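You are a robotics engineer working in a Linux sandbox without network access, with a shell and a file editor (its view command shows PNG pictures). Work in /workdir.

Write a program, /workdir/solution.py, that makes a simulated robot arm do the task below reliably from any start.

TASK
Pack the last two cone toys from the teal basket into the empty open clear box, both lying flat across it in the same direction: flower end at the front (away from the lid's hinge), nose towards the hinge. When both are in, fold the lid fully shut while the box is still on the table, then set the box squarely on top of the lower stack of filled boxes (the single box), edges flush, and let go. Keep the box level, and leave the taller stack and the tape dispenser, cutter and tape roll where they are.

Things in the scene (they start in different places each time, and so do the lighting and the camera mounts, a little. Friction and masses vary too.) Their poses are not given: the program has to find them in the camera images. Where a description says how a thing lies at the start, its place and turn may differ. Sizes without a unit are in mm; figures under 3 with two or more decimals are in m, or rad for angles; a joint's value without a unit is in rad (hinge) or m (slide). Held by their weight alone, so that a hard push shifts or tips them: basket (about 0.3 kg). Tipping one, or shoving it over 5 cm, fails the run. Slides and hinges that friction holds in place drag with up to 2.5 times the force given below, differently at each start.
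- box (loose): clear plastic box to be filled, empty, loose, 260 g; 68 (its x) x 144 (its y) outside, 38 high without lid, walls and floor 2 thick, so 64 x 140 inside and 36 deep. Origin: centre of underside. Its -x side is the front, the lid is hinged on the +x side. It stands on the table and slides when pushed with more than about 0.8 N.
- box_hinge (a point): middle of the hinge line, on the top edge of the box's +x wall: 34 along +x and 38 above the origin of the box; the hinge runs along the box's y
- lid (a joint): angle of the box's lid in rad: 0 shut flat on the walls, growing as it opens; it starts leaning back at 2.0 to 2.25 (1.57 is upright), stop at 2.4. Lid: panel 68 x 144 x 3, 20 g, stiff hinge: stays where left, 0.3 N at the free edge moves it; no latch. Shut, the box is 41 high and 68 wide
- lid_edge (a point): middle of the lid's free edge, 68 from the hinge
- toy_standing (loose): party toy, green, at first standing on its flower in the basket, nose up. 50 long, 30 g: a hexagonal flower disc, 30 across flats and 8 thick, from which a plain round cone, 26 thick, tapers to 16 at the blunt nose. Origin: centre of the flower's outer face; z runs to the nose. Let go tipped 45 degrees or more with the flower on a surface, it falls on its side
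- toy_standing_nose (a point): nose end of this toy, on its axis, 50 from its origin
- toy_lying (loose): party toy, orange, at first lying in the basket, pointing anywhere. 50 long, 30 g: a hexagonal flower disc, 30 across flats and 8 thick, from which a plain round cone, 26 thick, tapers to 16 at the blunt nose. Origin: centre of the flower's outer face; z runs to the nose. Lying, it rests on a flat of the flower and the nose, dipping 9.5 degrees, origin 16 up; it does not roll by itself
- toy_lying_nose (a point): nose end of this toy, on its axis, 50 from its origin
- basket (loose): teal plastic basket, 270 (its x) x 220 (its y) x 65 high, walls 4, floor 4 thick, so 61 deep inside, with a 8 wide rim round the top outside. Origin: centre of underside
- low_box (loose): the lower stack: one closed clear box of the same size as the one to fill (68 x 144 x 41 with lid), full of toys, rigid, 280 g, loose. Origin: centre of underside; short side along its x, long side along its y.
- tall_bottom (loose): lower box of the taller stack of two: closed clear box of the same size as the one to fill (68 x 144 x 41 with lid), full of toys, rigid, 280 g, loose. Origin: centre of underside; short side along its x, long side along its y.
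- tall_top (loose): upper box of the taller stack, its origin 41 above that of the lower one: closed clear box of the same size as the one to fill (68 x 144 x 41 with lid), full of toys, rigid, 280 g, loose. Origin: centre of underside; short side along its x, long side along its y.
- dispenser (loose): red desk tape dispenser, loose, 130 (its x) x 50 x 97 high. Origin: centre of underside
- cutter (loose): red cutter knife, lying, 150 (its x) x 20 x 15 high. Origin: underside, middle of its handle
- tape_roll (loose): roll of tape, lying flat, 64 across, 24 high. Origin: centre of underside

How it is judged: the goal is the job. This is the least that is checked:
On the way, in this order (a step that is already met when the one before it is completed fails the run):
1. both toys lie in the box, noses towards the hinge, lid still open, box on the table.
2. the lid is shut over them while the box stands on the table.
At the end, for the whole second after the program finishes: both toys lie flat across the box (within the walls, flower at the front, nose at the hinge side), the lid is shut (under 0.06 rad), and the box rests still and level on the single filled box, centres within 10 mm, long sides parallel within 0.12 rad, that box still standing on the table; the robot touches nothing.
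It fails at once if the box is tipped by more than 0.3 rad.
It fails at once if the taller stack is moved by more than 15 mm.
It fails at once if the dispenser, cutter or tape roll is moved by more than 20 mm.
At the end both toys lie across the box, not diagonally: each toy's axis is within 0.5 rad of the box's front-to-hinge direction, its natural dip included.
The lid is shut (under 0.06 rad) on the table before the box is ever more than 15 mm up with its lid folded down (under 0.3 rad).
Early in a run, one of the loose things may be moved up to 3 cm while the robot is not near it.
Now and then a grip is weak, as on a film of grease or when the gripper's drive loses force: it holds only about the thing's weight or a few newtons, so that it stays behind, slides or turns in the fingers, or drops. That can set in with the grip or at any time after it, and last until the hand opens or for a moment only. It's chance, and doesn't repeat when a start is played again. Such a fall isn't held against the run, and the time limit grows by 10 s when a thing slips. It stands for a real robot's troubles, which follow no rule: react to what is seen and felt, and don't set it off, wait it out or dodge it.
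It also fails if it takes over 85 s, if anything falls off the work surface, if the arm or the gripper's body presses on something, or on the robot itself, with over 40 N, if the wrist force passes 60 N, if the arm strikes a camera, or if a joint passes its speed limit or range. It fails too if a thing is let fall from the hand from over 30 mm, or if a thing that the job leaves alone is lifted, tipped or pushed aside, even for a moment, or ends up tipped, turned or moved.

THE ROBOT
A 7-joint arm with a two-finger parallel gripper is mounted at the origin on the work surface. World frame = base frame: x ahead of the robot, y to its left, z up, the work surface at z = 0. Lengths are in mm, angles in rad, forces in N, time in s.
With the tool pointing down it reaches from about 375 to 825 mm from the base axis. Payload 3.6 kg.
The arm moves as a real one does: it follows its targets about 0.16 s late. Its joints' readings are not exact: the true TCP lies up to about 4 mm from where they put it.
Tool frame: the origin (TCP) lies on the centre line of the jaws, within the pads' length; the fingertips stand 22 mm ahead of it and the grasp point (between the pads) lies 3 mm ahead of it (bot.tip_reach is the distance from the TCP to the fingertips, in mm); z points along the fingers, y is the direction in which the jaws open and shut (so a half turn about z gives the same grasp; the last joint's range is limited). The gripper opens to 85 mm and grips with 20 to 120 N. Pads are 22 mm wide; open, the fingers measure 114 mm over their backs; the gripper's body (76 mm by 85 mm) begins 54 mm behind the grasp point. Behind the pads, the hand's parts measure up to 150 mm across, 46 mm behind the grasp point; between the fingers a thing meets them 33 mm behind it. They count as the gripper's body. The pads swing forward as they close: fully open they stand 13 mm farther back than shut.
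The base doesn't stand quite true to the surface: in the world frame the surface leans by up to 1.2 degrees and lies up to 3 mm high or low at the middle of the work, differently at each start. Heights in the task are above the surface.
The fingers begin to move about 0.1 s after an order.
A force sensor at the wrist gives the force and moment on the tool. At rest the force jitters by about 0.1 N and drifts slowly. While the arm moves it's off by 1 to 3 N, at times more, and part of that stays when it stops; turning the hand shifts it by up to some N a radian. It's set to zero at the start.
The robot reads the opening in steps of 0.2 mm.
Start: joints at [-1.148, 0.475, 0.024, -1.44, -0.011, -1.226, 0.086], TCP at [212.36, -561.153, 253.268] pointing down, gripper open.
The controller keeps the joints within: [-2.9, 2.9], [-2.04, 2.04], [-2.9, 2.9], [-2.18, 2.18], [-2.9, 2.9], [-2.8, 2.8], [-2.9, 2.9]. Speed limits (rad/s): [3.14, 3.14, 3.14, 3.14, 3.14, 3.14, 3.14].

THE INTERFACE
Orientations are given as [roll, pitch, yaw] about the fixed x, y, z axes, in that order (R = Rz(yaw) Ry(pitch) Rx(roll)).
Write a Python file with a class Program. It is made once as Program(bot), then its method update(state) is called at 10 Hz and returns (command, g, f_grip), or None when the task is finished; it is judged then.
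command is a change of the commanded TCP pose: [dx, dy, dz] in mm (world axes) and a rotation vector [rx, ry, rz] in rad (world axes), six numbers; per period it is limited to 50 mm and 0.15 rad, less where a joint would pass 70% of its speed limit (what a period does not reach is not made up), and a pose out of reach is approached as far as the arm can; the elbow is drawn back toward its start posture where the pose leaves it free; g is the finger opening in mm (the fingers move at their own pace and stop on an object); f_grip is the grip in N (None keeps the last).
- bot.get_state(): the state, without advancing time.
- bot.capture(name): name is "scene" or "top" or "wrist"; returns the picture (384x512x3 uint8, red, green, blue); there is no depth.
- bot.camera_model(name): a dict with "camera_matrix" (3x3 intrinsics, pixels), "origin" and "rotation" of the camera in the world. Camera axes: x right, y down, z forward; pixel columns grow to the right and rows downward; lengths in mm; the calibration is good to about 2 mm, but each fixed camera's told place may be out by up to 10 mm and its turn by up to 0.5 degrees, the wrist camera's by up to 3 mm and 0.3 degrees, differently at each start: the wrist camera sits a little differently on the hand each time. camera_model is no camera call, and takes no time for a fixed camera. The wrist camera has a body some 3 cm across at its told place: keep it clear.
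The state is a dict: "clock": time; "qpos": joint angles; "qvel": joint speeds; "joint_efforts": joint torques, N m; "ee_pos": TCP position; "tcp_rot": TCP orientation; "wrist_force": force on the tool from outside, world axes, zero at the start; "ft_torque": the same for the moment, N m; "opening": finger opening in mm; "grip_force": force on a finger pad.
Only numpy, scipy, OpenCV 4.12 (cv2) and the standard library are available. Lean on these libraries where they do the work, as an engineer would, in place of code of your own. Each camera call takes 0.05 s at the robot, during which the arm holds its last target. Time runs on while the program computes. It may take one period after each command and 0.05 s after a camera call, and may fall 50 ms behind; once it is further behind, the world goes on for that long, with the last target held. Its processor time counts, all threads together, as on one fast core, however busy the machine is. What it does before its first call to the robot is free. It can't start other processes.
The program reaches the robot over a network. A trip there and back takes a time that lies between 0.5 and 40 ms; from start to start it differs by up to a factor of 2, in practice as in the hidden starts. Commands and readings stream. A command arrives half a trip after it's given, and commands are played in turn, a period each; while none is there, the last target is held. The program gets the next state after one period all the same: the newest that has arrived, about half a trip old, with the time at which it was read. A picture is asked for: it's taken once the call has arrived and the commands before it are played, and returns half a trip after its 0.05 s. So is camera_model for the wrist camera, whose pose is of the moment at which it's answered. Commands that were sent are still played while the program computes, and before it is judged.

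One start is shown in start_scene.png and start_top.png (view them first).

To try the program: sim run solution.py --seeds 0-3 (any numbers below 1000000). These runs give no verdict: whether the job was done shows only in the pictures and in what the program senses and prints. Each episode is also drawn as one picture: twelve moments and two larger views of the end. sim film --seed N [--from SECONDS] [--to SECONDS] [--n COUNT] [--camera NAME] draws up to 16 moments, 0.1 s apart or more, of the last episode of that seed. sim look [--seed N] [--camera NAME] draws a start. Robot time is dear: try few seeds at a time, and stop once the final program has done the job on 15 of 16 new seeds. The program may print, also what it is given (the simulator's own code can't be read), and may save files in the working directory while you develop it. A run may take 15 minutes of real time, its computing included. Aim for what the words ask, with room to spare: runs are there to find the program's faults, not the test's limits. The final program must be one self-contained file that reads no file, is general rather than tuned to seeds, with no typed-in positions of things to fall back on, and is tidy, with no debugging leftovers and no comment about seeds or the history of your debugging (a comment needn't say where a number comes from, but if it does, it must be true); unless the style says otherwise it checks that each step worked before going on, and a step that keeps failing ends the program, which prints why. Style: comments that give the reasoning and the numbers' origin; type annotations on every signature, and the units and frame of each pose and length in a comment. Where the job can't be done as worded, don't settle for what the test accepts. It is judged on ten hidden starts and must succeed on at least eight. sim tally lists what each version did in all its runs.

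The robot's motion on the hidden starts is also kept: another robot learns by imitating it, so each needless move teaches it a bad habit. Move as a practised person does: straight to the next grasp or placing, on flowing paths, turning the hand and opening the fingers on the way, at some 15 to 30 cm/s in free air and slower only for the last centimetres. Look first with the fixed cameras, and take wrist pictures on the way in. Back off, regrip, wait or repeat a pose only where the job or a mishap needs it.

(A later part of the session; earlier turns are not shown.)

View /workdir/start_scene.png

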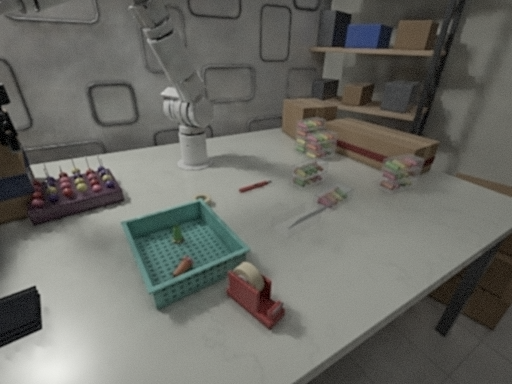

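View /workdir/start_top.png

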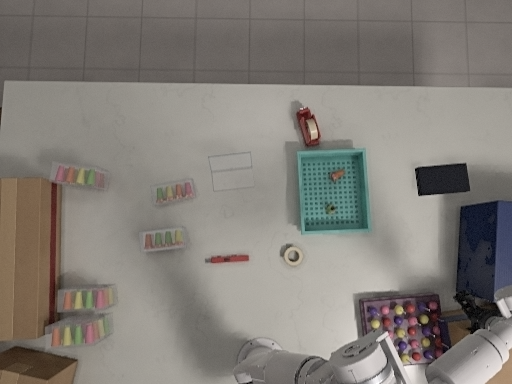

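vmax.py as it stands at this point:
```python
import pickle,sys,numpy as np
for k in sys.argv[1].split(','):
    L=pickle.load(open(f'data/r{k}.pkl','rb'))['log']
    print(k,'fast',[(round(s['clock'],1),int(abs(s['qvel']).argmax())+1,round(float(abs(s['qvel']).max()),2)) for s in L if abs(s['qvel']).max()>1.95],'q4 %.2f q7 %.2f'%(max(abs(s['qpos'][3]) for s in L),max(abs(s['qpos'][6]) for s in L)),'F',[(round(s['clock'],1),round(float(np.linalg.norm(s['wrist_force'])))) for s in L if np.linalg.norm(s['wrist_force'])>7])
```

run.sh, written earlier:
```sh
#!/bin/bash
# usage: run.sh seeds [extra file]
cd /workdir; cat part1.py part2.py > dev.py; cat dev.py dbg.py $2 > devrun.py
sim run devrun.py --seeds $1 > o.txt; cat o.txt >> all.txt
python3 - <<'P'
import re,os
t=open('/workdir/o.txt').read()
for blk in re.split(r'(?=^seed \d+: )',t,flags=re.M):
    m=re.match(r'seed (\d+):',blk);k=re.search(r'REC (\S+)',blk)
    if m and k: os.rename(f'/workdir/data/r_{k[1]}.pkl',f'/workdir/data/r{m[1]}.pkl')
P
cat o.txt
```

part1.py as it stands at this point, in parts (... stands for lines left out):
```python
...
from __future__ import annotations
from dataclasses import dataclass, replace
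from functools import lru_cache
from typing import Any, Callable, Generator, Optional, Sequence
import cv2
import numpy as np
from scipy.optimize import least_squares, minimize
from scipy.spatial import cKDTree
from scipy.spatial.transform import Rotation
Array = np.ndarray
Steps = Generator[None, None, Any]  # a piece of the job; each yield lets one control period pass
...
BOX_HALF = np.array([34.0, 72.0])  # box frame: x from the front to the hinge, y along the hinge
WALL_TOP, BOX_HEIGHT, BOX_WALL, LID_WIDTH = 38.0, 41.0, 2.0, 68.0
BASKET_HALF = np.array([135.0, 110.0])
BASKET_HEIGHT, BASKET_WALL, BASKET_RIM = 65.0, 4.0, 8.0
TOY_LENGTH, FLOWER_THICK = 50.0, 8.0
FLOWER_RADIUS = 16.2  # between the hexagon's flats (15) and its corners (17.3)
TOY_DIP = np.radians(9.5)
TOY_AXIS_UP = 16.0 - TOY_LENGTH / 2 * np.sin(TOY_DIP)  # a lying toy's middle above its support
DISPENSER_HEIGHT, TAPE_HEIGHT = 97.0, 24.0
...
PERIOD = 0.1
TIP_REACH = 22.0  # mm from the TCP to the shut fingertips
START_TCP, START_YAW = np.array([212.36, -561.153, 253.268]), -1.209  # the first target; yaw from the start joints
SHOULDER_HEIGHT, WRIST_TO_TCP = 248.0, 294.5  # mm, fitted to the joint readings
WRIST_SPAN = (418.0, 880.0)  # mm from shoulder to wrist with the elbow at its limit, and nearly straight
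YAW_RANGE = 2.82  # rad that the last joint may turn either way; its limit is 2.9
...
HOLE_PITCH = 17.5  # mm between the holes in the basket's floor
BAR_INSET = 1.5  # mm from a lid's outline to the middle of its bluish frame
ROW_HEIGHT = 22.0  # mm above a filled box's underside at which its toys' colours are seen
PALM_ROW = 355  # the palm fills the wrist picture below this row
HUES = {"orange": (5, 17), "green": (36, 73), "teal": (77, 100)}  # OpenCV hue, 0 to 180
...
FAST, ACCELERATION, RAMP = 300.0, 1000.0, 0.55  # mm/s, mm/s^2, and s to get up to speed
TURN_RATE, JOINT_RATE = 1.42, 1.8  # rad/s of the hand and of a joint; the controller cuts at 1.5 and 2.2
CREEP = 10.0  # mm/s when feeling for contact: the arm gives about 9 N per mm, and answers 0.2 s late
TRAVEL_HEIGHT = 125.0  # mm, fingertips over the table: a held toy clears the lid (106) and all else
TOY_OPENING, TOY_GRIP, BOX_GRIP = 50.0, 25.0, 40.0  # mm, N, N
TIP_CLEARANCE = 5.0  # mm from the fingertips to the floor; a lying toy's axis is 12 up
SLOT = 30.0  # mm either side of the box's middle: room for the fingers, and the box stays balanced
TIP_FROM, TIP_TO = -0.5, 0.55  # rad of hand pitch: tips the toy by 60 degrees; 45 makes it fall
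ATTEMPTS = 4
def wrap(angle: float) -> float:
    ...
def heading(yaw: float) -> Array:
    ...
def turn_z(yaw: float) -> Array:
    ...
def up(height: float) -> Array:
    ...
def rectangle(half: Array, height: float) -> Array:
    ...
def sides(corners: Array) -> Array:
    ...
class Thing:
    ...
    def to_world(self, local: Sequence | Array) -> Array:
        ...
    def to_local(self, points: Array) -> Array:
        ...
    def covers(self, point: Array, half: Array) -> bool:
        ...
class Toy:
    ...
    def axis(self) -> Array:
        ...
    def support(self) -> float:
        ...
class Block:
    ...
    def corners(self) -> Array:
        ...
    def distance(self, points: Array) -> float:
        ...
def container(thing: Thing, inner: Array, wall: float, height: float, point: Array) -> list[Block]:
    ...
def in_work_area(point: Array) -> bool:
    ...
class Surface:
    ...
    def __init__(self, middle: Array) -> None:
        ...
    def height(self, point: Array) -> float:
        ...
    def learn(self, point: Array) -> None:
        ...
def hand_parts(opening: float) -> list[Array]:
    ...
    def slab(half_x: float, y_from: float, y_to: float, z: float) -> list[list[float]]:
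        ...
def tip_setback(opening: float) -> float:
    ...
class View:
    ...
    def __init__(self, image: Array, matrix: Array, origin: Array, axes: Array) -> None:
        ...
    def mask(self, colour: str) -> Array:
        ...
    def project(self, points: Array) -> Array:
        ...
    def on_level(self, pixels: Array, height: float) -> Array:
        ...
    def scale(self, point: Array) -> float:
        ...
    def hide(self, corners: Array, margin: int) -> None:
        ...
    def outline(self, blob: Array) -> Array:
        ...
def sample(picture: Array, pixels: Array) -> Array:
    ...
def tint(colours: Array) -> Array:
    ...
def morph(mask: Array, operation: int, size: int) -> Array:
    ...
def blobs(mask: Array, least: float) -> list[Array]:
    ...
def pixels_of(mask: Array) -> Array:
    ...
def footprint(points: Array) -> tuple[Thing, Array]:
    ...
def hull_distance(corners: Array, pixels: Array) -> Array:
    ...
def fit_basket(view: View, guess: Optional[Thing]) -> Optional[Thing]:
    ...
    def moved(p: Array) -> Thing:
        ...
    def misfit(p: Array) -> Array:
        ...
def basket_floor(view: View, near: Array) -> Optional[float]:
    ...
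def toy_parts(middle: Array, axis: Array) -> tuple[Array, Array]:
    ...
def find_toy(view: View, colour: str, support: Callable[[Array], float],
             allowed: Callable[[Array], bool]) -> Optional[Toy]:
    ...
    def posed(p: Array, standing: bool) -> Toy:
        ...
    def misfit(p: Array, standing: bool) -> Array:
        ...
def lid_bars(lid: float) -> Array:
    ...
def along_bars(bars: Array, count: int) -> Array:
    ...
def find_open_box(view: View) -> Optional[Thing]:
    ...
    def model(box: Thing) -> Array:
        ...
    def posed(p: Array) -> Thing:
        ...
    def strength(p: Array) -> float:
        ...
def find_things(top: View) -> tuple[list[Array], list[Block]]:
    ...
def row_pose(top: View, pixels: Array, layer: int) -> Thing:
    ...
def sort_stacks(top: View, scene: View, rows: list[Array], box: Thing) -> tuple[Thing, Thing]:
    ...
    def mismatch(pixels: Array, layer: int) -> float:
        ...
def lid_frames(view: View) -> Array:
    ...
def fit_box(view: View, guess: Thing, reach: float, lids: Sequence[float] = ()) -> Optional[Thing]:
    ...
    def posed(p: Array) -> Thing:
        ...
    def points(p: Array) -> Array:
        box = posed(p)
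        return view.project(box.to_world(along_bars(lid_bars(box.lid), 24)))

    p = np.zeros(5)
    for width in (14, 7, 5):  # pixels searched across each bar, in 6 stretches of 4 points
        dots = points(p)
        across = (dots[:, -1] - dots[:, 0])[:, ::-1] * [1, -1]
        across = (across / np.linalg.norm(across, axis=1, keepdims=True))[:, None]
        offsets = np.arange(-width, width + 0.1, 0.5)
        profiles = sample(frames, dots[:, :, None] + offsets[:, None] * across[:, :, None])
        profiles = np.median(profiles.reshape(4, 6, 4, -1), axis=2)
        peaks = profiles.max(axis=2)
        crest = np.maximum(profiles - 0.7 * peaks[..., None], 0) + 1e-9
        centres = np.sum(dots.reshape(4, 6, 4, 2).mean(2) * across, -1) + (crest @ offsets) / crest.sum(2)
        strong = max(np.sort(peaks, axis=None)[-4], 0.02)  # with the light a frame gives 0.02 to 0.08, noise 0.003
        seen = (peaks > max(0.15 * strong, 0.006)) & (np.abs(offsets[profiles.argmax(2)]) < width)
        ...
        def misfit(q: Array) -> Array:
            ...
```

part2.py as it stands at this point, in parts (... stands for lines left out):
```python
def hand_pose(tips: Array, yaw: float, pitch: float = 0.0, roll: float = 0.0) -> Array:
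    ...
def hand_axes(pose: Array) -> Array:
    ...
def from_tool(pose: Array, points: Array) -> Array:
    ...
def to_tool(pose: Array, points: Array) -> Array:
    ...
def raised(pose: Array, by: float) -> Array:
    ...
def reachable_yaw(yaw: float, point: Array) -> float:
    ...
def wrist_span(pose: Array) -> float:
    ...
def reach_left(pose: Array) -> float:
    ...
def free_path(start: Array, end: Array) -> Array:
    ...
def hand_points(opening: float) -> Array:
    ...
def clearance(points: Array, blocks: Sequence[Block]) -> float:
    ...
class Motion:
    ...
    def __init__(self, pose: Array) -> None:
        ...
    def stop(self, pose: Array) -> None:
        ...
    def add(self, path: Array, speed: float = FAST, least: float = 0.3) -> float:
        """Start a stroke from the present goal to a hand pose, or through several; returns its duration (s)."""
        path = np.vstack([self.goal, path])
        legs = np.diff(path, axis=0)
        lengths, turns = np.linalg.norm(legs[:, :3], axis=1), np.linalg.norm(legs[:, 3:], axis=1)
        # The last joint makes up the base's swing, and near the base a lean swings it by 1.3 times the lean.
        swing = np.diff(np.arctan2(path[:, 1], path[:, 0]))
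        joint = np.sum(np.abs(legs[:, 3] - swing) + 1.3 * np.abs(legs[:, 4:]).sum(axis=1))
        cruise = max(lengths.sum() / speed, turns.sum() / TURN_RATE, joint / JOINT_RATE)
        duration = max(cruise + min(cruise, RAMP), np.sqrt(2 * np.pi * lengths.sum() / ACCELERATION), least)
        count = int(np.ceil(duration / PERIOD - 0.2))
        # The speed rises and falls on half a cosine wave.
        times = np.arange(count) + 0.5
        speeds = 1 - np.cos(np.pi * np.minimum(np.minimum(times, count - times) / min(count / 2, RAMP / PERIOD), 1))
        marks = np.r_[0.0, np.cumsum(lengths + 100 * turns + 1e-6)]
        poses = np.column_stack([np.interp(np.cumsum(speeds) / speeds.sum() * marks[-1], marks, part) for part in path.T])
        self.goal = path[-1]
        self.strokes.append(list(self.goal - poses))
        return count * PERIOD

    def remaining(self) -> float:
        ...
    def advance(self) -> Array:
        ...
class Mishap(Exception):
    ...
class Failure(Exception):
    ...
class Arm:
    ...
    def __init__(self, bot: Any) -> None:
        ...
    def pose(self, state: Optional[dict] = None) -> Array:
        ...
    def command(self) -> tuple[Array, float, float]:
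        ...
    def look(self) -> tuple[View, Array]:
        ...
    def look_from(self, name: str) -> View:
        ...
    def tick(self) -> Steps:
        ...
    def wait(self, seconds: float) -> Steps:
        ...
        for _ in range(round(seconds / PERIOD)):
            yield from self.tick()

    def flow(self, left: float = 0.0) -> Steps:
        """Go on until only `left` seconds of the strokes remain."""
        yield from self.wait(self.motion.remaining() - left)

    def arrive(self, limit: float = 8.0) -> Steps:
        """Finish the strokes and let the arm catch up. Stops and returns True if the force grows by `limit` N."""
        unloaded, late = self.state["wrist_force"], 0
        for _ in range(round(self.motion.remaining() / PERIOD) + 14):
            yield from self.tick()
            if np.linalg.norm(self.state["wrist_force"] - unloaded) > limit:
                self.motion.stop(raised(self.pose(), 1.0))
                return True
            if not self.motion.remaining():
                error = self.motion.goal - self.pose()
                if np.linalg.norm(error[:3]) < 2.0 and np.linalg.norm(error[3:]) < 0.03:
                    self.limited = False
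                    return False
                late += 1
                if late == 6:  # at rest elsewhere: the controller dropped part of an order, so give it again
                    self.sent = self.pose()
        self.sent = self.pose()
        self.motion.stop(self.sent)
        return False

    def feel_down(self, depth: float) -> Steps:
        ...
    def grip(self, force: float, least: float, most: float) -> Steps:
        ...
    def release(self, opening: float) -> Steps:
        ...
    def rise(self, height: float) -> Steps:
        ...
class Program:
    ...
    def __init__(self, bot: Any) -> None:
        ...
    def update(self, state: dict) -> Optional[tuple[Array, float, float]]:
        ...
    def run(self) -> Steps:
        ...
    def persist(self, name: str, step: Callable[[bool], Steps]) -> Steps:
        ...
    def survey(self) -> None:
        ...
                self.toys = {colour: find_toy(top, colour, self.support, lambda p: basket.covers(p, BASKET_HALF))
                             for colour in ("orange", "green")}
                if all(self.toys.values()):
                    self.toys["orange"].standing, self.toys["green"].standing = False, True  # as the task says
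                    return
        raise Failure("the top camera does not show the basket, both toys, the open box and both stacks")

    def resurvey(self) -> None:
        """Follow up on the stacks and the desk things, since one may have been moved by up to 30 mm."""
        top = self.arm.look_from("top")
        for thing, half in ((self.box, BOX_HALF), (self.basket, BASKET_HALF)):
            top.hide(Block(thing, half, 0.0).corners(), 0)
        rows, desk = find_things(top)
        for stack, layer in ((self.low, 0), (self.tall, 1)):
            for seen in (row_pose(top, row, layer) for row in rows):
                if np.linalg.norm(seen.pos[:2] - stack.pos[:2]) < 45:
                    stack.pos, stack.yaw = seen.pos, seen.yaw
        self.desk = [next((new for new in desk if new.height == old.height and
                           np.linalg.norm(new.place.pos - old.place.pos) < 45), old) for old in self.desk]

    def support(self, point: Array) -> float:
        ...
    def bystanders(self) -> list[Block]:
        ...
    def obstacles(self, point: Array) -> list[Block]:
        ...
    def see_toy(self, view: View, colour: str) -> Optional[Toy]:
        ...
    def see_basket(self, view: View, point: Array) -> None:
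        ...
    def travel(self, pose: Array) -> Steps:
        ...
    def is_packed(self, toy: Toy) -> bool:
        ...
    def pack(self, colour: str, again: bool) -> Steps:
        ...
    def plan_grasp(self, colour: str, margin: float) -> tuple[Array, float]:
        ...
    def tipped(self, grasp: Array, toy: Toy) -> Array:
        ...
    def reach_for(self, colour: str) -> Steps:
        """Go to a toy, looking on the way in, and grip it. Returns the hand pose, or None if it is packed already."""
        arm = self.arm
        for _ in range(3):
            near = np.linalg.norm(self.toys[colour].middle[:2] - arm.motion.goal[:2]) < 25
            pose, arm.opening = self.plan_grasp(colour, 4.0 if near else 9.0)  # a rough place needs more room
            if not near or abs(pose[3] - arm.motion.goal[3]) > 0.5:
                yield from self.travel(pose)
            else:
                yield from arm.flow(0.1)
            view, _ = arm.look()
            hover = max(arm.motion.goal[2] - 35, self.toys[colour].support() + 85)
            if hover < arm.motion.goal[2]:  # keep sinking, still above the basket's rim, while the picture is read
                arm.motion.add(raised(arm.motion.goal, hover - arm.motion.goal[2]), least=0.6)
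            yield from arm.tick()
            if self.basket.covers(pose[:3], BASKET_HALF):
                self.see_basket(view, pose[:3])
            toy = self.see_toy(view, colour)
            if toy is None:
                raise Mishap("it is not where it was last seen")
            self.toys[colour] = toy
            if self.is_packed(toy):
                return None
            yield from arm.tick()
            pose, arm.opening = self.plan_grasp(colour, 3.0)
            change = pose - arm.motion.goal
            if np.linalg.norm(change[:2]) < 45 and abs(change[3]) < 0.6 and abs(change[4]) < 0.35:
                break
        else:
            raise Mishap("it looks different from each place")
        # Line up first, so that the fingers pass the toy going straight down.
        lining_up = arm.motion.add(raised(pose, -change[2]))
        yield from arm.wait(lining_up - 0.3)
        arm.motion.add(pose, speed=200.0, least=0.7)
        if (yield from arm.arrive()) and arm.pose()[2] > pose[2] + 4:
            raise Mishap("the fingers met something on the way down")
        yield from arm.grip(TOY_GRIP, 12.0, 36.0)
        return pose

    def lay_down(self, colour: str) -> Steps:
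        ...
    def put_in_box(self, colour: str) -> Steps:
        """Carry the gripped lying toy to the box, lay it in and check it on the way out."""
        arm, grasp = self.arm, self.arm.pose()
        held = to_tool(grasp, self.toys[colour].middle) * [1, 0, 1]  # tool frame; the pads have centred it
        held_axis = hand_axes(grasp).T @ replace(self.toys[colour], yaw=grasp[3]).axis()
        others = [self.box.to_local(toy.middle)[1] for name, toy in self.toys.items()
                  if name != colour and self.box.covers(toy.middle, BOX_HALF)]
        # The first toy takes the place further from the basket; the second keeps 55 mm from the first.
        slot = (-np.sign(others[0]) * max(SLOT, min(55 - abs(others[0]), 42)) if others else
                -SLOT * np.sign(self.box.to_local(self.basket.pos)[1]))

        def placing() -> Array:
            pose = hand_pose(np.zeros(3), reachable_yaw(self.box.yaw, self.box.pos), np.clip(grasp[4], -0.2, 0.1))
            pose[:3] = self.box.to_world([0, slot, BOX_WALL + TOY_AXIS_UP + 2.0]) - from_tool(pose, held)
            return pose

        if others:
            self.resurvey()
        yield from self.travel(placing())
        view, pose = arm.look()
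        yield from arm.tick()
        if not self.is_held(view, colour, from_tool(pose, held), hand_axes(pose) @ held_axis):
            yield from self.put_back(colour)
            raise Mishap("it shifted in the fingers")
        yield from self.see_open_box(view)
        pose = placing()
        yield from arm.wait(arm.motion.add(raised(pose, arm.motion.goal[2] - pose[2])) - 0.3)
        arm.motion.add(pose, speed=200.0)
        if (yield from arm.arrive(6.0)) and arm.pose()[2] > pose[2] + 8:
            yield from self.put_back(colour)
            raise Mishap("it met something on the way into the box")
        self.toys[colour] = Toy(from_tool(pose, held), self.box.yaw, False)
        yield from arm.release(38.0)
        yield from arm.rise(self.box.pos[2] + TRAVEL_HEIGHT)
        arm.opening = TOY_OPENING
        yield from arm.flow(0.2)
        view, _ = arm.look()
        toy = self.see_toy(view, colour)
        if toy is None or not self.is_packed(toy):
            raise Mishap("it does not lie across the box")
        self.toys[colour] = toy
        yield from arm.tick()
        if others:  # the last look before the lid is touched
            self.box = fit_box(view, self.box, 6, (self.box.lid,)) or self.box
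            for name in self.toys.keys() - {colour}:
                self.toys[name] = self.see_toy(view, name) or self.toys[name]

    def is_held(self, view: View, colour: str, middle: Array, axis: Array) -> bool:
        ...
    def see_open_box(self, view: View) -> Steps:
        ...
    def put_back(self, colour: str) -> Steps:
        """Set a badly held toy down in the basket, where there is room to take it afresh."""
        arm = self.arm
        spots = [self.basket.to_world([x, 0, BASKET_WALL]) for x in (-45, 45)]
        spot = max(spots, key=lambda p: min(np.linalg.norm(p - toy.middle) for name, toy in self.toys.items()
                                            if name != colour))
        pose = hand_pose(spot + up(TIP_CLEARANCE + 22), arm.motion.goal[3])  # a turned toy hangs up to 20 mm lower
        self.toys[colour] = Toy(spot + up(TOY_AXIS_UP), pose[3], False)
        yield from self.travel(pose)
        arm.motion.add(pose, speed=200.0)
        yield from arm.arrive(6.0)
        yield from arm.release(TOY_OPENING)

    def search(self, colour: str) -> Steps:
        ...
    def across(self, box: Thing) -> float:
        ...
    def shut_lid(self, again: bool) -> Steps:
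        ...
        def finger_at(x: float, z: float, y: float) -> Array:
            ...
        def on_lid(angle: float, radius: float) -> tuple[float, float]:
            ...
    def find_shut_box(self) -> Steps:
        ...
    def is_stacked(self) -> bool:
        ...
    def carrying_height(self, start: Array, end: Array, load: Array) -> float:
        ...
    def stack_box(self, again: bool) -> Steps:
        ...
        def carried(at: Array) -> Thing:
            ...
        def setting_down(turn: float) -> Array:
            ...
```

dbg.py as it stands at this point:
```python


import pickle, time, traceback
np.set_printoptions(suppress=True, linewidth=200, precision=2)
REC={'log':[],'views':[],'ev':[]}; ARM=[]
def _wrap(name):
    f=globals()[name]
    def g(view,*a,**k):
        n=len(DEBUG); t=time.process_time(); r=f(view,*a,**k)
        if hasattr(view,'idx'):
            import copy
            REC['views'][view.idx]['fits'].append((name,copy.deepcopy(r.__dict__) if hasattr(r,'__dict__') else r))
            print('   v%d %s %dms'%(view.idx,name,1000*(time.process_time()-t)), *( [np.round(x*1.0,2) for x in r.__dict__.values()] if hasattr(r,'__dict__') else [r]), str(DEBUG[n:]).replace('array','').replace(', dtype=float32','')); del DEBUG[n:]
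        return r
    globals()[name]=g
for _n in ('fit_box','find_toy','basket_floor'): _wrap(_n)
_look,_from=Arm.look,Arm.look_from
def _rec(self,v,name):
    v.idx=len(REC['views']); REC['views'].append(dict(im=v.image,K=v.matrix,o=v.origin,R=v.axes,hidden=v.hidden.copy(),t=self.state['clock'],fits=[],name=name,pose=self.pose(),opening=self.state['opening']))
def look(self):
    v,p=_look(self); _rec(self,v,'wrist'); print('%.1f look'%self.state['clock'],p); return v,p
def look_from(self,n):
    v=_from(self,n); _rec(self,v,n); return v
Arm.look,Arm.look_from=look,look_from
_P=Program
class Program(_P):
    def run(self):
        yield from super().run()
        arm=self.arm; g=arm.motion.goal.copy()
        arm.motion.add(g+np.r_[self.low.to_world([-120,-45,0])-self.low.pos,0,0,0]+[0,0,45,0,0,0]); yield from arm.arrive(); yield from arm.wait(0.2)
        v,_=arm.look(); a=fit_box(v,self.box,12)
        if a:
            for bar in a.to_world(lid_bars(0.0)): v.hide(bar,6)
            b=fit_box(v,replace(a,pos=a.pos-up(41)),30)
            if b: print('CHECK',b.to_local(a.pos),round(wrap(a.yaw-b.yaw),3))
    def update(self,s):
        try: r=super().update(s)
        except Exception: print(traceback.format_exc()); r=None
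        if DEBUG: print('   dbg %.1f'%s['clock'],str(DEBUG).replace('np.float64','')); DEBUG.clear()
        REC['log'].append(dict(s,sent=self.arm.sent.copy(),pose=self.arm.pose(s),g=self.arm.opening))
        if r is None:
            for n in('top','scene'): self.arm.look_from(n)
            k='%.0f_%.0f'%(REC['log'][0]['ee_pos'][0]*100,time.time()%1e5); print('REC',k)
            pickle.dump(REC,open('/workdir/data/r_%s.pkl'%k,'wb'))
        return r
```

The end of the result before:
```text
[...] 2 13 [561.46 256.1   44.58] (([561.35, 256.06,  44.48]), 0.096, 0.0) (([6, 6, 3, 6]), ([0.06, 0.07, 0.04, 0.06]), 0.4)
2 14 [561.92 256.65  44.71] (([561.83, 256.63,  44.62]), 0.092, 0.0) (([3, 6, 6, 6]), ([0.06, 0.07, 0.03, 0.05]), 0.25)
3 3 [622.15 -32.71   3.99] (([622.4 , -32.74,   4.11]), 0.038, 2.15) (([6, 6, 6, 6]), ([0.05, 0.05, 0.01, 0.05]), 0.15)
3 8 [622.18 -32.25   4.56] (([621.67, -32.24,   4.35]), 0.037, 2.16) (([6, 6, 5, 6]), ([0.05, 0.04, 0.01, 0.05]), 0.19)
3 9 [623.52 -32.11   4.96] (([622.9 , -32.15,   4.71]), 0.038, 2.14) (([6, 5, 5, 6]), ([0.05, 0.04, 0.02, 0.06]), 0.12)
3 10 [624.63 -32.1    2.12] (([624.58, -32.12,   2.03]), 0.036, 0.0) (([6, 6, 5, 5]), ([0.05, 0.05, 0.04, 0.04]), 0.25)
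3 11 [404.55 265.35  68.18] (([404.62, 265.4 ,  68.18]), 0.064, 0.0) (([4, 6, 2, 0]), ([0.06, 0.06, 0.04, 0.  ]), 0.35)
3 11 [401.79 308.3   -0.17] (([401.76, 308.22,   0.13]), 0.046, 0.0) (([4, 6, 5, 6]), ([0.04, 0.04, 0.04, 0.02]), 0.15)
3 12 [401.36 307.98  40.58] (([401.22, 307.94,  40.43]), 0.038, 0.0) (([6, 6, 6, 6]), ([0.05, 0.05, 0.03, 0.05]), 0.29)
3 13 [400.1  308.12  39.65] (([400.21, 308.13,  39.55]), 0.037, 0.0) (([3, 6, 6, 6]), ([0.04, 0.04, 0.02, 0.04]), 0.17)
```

```bash
cd /workdir; python3 - <<'E'
s=open('part1.py').read()
s=s.replace('''        seen = (peaks > max(0.15 * strong, 0.006)) &''','''        faintest = (0.15 if start.lid > 1 else 0.33) * strong  # an open lid's hinge bar is faint but fixes its angle
        seen = (peaks > max(faintest, 0.006)) &''')
open('part1.py','w').write(s)
s=open('part2.py').read()
s=s.replace('''and near the base a lean swings it by 1.3 times the lean.''','''and near the base a lean turns it by up to twice the lean.''').replace("1.3 * np.abs(legs[:, 4:])","2.0 * np.abs(legs[:, 4:])")
s=s.replace("self.plan_grasp(colour, 4.0 if near else 9.0)  # a rough place needs more room","self.plan_grasp(colour, margin)")
s=s.replace('''            pose, arm.opening = self.plan_grasp(colour, margin)''','''            # Extra room for the standing toy, so that the close look does not call for another side.
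            pose, arm.opening = self.plan_grasp(colour, 9.0 if self.toys[colour].standing else 3.0)''')
s=s.replace("arm.arrive(6.0)","arm.arrive()").replace("def arrive(self, limit: float = 8.0)","def arrive(self)").replace("if the force grows by `limit` N.","if something is met.").replace("unloaded) > limit:","unloaded) > 8.0:  # N; moving alone gives up to 3")
a=s.index("    def resurvey("); b=s.index("        rows, desk = find_things(top)\n        for stack")
s=s[:a]+'''    def resurvey(self, marker: str) -> None:
        """Follow up on the stacks and the desk things, since one may have been moved by up to 30 mm.

        The toy of colour `marker`, which the wrist camera has seen in the box, shows the top camera's error.
        """
        top = self.arm.look_from("top")
        toy = find_toy(top, marker, self.support, lambda p: np.linalg.norm(p - self.toys[marker].middle) < 30)
        if toy:
            top.origin = top.origin + (self.toys[marker].middle - toy.middle) * [1, 1, 0]
'''+s[b:]
s=s.replace('''        others = [self.box.to_local(toy.middle)[1] for name, toy in self.toys.items()
                  if name != colour and self.box.covers(toy.middle, BOX_HALF)]
        # The first toy takes the place further from the basket; the second keeps 55 mm from the first.
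        slot = (-np.sign(others[0]) * max(SLOT, min(55 - abs(others[0]), 42)) if others else
                -SLOT * np.sign(self.box.to_local(self.basket.pos)[1]))
''','''        other, = self.toys.keys() - {colour}
        second = self.box.covers(self.toys[other].middle, BOX_HALF)
        # Take the place away from the other toy: the far one while that is still in the basket.
        taken = self.box.to_local(self.toys[other].middle)[1]
        slot = -np.sign(taken) * np.clip(55 - abs(taken), SLOT, 42)
''').replace('''        if others:
            self.resurvey()''','''        if second:
            self.resurvey(other)''').replace('''        if others:  # the last look before the lid is touched
            self.box = fit_box(view, self.box, 6, (self.box.lid,)) or self.box
            for name in self.toys.keys() - {colour}:
                self.toys[name] = self.see_toy(view, name) or self.toys[name]''','''        if second:  # the last look before the lid is touched
            self.box = fit_box(view, self.box, 6, (self.box.lid,)) or self.box
            self.toys[other] = self.see_toy(view, other) or self.toys[other]''')
open('part2.py','w').write(s)
s=open('dbg.py').read()
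a=s.index("        arm=self.arm; g="); b=s.index("    def update(self,s)")
s=s[:a]+'''        arm=self.arm; g=arm.motion.goal.copy()
        arm.motion.add(g+np.r_[self.low.to_world([0,-105,0])-self.low.pos,0,0,0]+[0,0,90,0,-0.25,0]); yield from arm.arrive(); yield from arm.wait(0.1)
        v,_=arm.look(); a=fit_box(v,self.box,12)
        if a:
            for bar in a.to_world(lid_bars(0.0)): v.hide(bar,4)
            b=fit_box(v,replace(a,pos=a.pos-up(41)),15)
            if b: print('CHECK',b.to_local(a.pos),round(wrap(a.yaw-b.yaw),3))
'''+s[b:]
open('dbg.py','w').write(s)
E
./run.sh 4-7 | cut -c1-190; python3 vmax.py 4,5,6,7
```

```text
seed 4: ran (8.66 s, 0.2 s of it while the program computed)
  peaks (forces smoothed over 0.04 s; joint_speed as a share of its limit): {'wrist_N': 1.88, 'joint_speed': 0.39}
  printed:
       v0 find_toy 7ms [ 618.58 -234.37   15.87] -0.15 0.0 []
       v0 find_toy 3ms [ 484.69 -218.41   15.87] -1.23 1.0 []
       dbg 0.0 [(0.014753283932805061), [-0.91, -0.59, -0.42, -0.81]]
    2.5 look [ 597.28 -248.32  133.04   -0.2    -0.     -0.  ]
       v2 basket_floor 0ms 7.535192791543238 []
       v2 find_toy 35ms [ 631.85 -237.05   19.28] -0.18 0.0 [([11.8, 191.6, 486.7], 0.29)]
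    6.3 look [673.77  64.67 129.7   -1.08   0.     0.01]
       v3 fit_box 81ms None [(([0, 0, 0, 6]), ([0.  , 0.  , 0.  , 0.04]), 0.09)]
       dbg 6.5 [('held', (0.79))]
    7.0 look [678.01  89.1  127.12  -1.18   0.     0.  ]
       v4 fit_box 79ms None [(([0, 0, 0, 4]), ([0.  , 0.  , 0.  , 0.04]), 0.3)]
    7.2 look [678.53  88.11 126.82  -1.18   0.     0.  ]
    Stopped at 7.2 s: the wrist camera cannot make out the open box
    REC 21282_19446
seed 5: ran (34.53 s, 0.23 s of it while the program computed)
  peaks (forces smoothed over 0.04 s; joint_speed as a share of its limit): {'wrist_N': 10.83, 'joint_speed': 0.41}
  printed:
       v0 find_toy 7ms [ 442.76 -201.83   15.87] -1.52 0.0 []
       v0 find_toy 3ms [ 553.76 -180.99   15.87] -0.88 1.0 []
       dbg 0.0 [(0.04056229814887047), [-0.9, -0.64, -0.16, -0.8]]
    2.2 look [ 428.56 -225.73  135.39   -1.5    -0.      0.  ]
       v2 basket_floor 4ms 0.24873348598555367 []
       v2 find_toy 58ms [ 444.74 -209.08   12.22] -1.53 0.0 [([10.4, 187.4, 344.1], 0.27)]
    6.0 look [540.19  88.19 125.21   0.01  -0.     0.  ]
       v3 fit_box 63ms [577.49  70.31   1.83] 0.14 2.13 [(([4, 6, 6, 6]), ([0.06, 0.06, 0.01, 0.05]), 0.32)]
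       dbg 6.2 [('held', (0.8))]
    8.5 look [573.29  99.93  90.09   0.14   0.    -0.  ]
       v4 find_toy 45ms [573.48  98.55  15.7 ] 0.14 0.0 [([14.6, 262.8, 433.9], 0.39)]
    9.9 look [ 557.92 -153.68  123.85    0.14   -0.44    0.01]
       v5 basket_floor 2ms 1.9488713157593338 []
       v5 find_toy 62ms [ 560.44 -186.93   27.01] 0.0 1.0 [([74.4, 101.4, 10.7], 0.46)]
    15.1 look [ 544.26 -189.08   54.16    0.15    0.04   -0.  ]
       v6 basket_floor 3ms 1.1442259024707369 []
       v6 find_toy 43ms [ 547.43 -183.04   13.3 ] 0.11 0.0 [([32.7, 388.9, 478.3], 0.58)]
       v7 find_toy 7ms [568.79  99.91  15.7 ] 0.14 0.0 []
    18.4 look [576.94  11.88 127.51   0.14  -0.     0.  ]
       v8 fit_box 52ms [578.22  70.22   3.13] 0.15 2.12 [(([6, 5, 3, 6]), ([0.05, 0.04, 0.01, 0.05]), 0.14)]
       dbg 18.6 [('held', (0.83))]
    20.7 look [581.81  40.48  92.43   0.15   0.     0.  ]
       v9 find_toy 51ms [583.33  39.33  17.  ] 0.16 0.0 [([5.5, 254.9, 427.4], 0.18)]
       v9 fit_box 24ms [578.95  70.81   5.02] 0.15 2.11 [(([6, 5, 3, 6]), ([0.06, 0.04, 0.01, 0.06]), 0.15)]
       v9 find_toy 40ms [574.42  98.04  18.89] 0.16 0.0 [([13.9, 132.5, 287.5], 0.34)]
       dbg 25.2 [('seat', (-1.2659517762576087))]
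    25.9 look [563.73  69.07  71.62   1.72  -0.    -0.  ]
       v10 fit_box 27ms [579.36  74.09   0.63] 0.16 0.0 [(([6, 6, 5, 5]), ([0.07, 0.06, 0.04, 0.05]), 0.21)]
    28.7 look [501.34 247.81  86.46   1.45  -0.    -0.  ]
       v11 fit_box 27ms [502.83 247.54  67.03] -0.12 0.0 [(([4, 6, 2, 0]), ([0.07, 0.07, 0.04, 0.  ]), 0.31)]
       v11 fit_box 27ms [500.66 279.65   5.6 ] -0.13 0.0 [(([3, 6, 5, 0]), ([0.04, 0.05, 0.05, 0.01]), 0.09)]
       dbg 30.6 [('seat', (-0.6396725432689436))]
    31.7 look [498.86 279.68 123.8    1.43   0.     0.  ]
       v12 fit_box 24ms [500.69 279.51  44.26] -0.14 0.0 [(([6, 6, 6, 6]), ([0.05, 0.06, 0.03, 0.05]), 0.23)]
    Done at 31.7 s
    33.0 look [484.24 178.87 215.5    1.44  -0.25   0.  ]
       v13 fit_box 15ms [501.02 280.9   45.04] -0.14 0.0 [(([6, 6, 1, 6]), ([0.05, 0.04, 0.05, 0.06]), 0.78)]
       v13 fit_box 19ms [500.57 288.72 -14.86] -0.14 0.0 [(([4, 6, 5, 4]), ([0.02, 0.02, 0.02, 0.02]), 0.45)]
    CHECK [ 1.55 -7.67 59.9 ] 0.006
    REC 21652_19497
seed 6: ran (37.24 s, 0.17 s of it while the program computed)
  peaks (forces smoothed over 0.04 s; joint_speed as a share of its limit): {'wrist_N': 12.19, 'joint_speed': 0.55}
  printed:
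       v0 find_toy 3ms [ 385.12 -238.86   15.87] 2.16 0.0 []
       v0 find_toy 8ms [ 519.15 -241.5    15.87] 1.95 1.0 []
       dbg 0.0 [(0.03838907927274704), [-0.88, -0.58, -0.53, -0.89]]
    3.0 look [ 377.2  -256.28  133.63    1.99    0.01   -0.  ]
       v2 basket_floor 3ms 11.670969192379744 []
       v2 find_toy 43ms [ 388.51 -232.97   23.18] 2.16 0.0 [([26.2, 221.1, 490.3], 0.65)]
    7.4 look [597.02  18.29 128.95  -0.07  -0.     0.  ]
       v3 fit_box 57ms [590.5   -2.75   6.23] -0.23 2.07 [(([6, 6, 6, 6]), ([0.05, 0.05, 0.01, 0.05]), 0.21)]
       dbg 7.5 [('held', (0.87))]
    9.7 look [596.39  26.22  94.97  -0.23   0.    -0.  ]
       v4 find_toy 43ms [596.81  24.92  20.1 ] -0.23 0.0 [([9.3, 232.7, 405.0], 0.21)]
    11.3 look [ 527.93 -219.96  132.59    0.13   -0.45    0.  ]
       v5 basket_floor 1ms 9.6439133436038 []
       v5 find_toy 60ms [ 520.77 -238.49   34.92] 0.0 1.0 [([161.3, 274.5, 53.5], 0.94)]
    16.7 look [ 502.75 -242.77   62.89    0.17    0.04   -0.  ]
       v6 basket_floor 2ms 10.925013647558615 []
       v6 find_toy 44ms [ 507.22 -244.2    22.57] 0.12 0.0 [([36.2, 378.0, 474.2], 0.53)]
       dbg 16.9 [('tight', -36.40403645239697)]
       v7 find_toy 4ms [592.96  22.33  20.1 ] -0.2 0.0 []
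    20.7 look [573.22 -58.59 129.5   -0.18   0.13  -0.02]
       v8 fit_box 63ms [591.24  -3.79   7.46] -0.23 2.05 [(([5, 4, 5, 6]), ([0.04, 0.02, 0.01, 0.05]), 0.15)]
       dbg 20.9 [('held', (0.9))]
    23.0 look [583.84 -33.21  94.74  -0.23   0.1   -0.  ]
       v9 find_toy 31ms [586.31 -34.4   21.33] -0.26 0.0 [([30.2, 243.7, 328.0], 0.6)]
       v9 fit_box 22ms [590.93  -3.27   5.75] -0.23 2.06 [(([6, 5, 2, 6]), ([0.05, 0.02, 0.01, 0.05]), 0.16)]
       v9 find_toy 36ms [596.71  24.08  19.62] -0.22 0.0 [([15.2, 207.1, 358.2], 0.28)]
       dbg 27.3 [('seat', (-0.2259499333648023))]
    28.0 look [574.82   1.06  73.26   1.34  -0.    -0.  ]
       v10 fit_box 23ms [593.12  -2.52   6.48] -0.23 0.0 [(([6, 6, 3, 4]), ([0.06, 0.05, 0.05, 0.04]), 0.34)]
    31.5 look [508.12 315.46  89.19   1.93  -0.    -0.  ]
       v11 fit_box 31ms [509.71 316.24  70.23] 0.36 0.0 [(([4, 6, 2, 0]), ([0.07, 0.07, 0.06, 0.  ]), 0.44)]
       v11 fit_box 37ms [502.74 346.15   9.2 ] 0.34 0.0 [(([4, 6, 6, 0]), ([0.03, 0.05, 0.04, 0.01]), 0.07)]
       dbg 33.3 [('seat', (0.07883262425055193))]
    34.4 look [501.13 345.26 127.57   1.91   0.     0.  ]
       v12 fit_box 15ms [502.69 345.87  49.6 ] 0.34 0.0 [(([6, 6, 6, 6]), ([0.05, 0.06, 0.04, 0.05]), 0.15)]
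    Done at 34.4 s
    35.7 look [535.23 250.16 219.05   1.92  -0.25  -0.  ]
       v13 fit_box 20ms [501.96 346.07  47.65] 0.34 0.0 [(([6, 6, 6, 6]), ([0.04, 0.04, 0.05, 0.05]), 0.56)]
       v13 fit_box 28ms [497.81 352.9  -11.37] 0.34 0.0 [(([5, 6, 4, 3]), ([0.02, 0.02, 0.02, 0.02]), 0.43)]
    CHECK [ 1.67 -7.81 59.02] 0.002
    REC 21259_19504
seed 7: ran (35.23 s, 0.21 s of it while the program computed)
  peaks (forces smoothed over 0.04 s; joint_speed as a share of its limit): {'wrist_N': 14.62, 'joint_speed': 0.56}
  printed:
       v0 find_toy 7ms [ 584.05 -210.47   15.87] -1.35 0.0 []
       v0 find_toy 3ms [ 473.37 -202.61   15.87] -2.69 1.0 []
       dbg 0.0 [(0.040096208453178406), [-0.96, -0.68, -0.45, -0.89]]
    2.4 look [ 561.43 -229.51  133.64   -1.34   -0.      0.  ]
       v2 basket_floor 2ms 5.6636000605248 []
       v2 find_toy 47ms [ 583.46 -211.32   17.46] -1.35 0.0 [([13.7, 211.9, 361.1], 0.5)]
    6.1 look [517.76  48.79 126.41   0.07  -0.     0.  ]
       v3 fit_box 54ms [518.03  46.94   6.05] 0.22 2.19 [(([6, 6, 6, 6]), ([0.06, 0.05, 0.02, 0.06]), 0.15)]
       dbg 6.3 [('held', (0.95))]
    8.4 look [511.87  76.14  96.02   0.22   0.    -0.  ]
       v4 find_toy 39ms [509.38  75.91  19.92] 0.23 0.0 [([9.9, 255.4, 415.4], 0.22)]
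    10.3 look [ 474.45 -185.78  129.79    1.13   -0.45   -0.  ]
       v5 basket_floor 2ms 4.12241595925525 []
       v5 find_toy 35ms [ 471.97 -203.59   29.65] 0.0 1.0 [([256.2, 246.6, 65.4], 1.0)]
    15.6 look [ 495.15 -201.45   55.93    1.21    0.04    0.  ]
       v6 basket_floor 1ms 4.08852368202966 []
       v6 find_toy 44ms [ 508.17 -195.04   16.23] 1.19 0.0 [([19.9, 283.3, 441.2], 0.39)]
       v7 find_toy 7ms [505.88  72.31  19.92] 0.26 0.0 []
    18.8 look [521.12 -11.93 129.01   0.35  -0.     0.  ]
       v8 fit_box 59ms [517.66  46.12   6.19] 0.21 2.19 [(([6, 6, 6, 6]), ([0.06, 0.05, 0.02, 0.06]), 0.16)]
       dbg 19.0 [('held', (0.97))]
    21.1 look [522.29  16.55  95.74   0.21   0.     0.  ]
       v9 find_toy 51ms [523.62  16.28  20.06] 0.24 0.0 [([9.8, 251.9, 423.9], 0.34)]
       v9 fit_box 31ms [518.59  46.59   8.13] 0.21 2.19 [(([6, 5, 6, 6]), ([0.06, 0.05, 0.02, 0.06]), 0.16)]
       v9 find_toy 47ms [510.09  75.64  22.  ] 0.25 0.0 [([11.2, 134.8, 306.1], 0.21)]
       dbg 25.9 [('seat', (-3.7510610059059672))]
    26.6 look [503.79  43.64  71.75   1.78  -0.    -0.  ]
       v10 fit_box 31ms [520.17  46.3    3.41] 0.21 0.0 [(([6, 6, 5, 5]), ([0.07, 0.06, 0.04, 0.05]), 0.19)]
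    29.5 look [662.36 159.88  90.43   1.38  -0.    -0.  ]
       v11 fit_box 20ms [662.1  160.02  73.03] -0.19 0.0 [(([3, 4, 2, 0]), ([0.07, 0.07, 0.04, 0.  ]), 0.56)]
       v11 fit_box 33ms [671.36 187.3    8.94] -0.22 0.0 [(([3, 6, 6, 0]), ([0.04, 0.05, 0.04, 0.  ]), 0.12)]
       dbg 31.3 [('seat', (-0.06136779622866584))]
    32.4 look [671.49 186.97 126.03   1.35   0.     0.  ]
       v12 fit_box 20ms [671.72 186.88  48.84] -0.22 0.0 [(([6, 6, 6, 6]), ([0.05, 0.06, 0.03, 0.05]), 0.17)]
    Done at 32.4 s
    33.8 look [648.18  90.16 217.25   1.36  -0.25   0.  ]
       v13 fit_box 24ms [672.14 187.68  47.67] -0.22 0.0 [(([6, 6, 0, 6]), ([0.06, 0.04, 0.03, 0.06]), 0.66)]
       v13 fit_box 31ms [672.3  195.8  -13.63] -0.22 0.0 [(([3, 6, 5, 2]), ([0.03, 0.03, 0.01, 0.01]), 0.34)]
    CHECK [ 1.64 -7.96 61.3 ] 0.005
    REC 21521_19503
seed 4 drawn, picture: /workdir/pics/film_30_4.png
seed 5 drawn, picture: /workdir/pics/film_30_5.png
seed 6 drawn, picture: /workdir/pics/film_30_6.png
seed 7 drawn, picture: /workdir/pics/film_30_7.png
4 run
4 fast [] q4 1.62 q7 1.36 F []
5 fast [] q4 2.05 q7 1.50 F [(25.3, 9), (27.0, 15), (27.1, 10), (27.2, 9), (30.7, 10)]
6 fast [] q4 2.13 q7 2.53 F [(19.1, 7), (19.2, 8), (27.3, 11), (27.4, 13), (29.3, 16), (29.4, 13), (29.5, 10), (33.4, 11)]
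7 fast [] q4 2.01 q7 2.12 F [(25.9, 11), (26.1, 15), (27.8, 25), (27.9, 13), (28.0, 10), (28.1, 9), (31.4, 11)]
```

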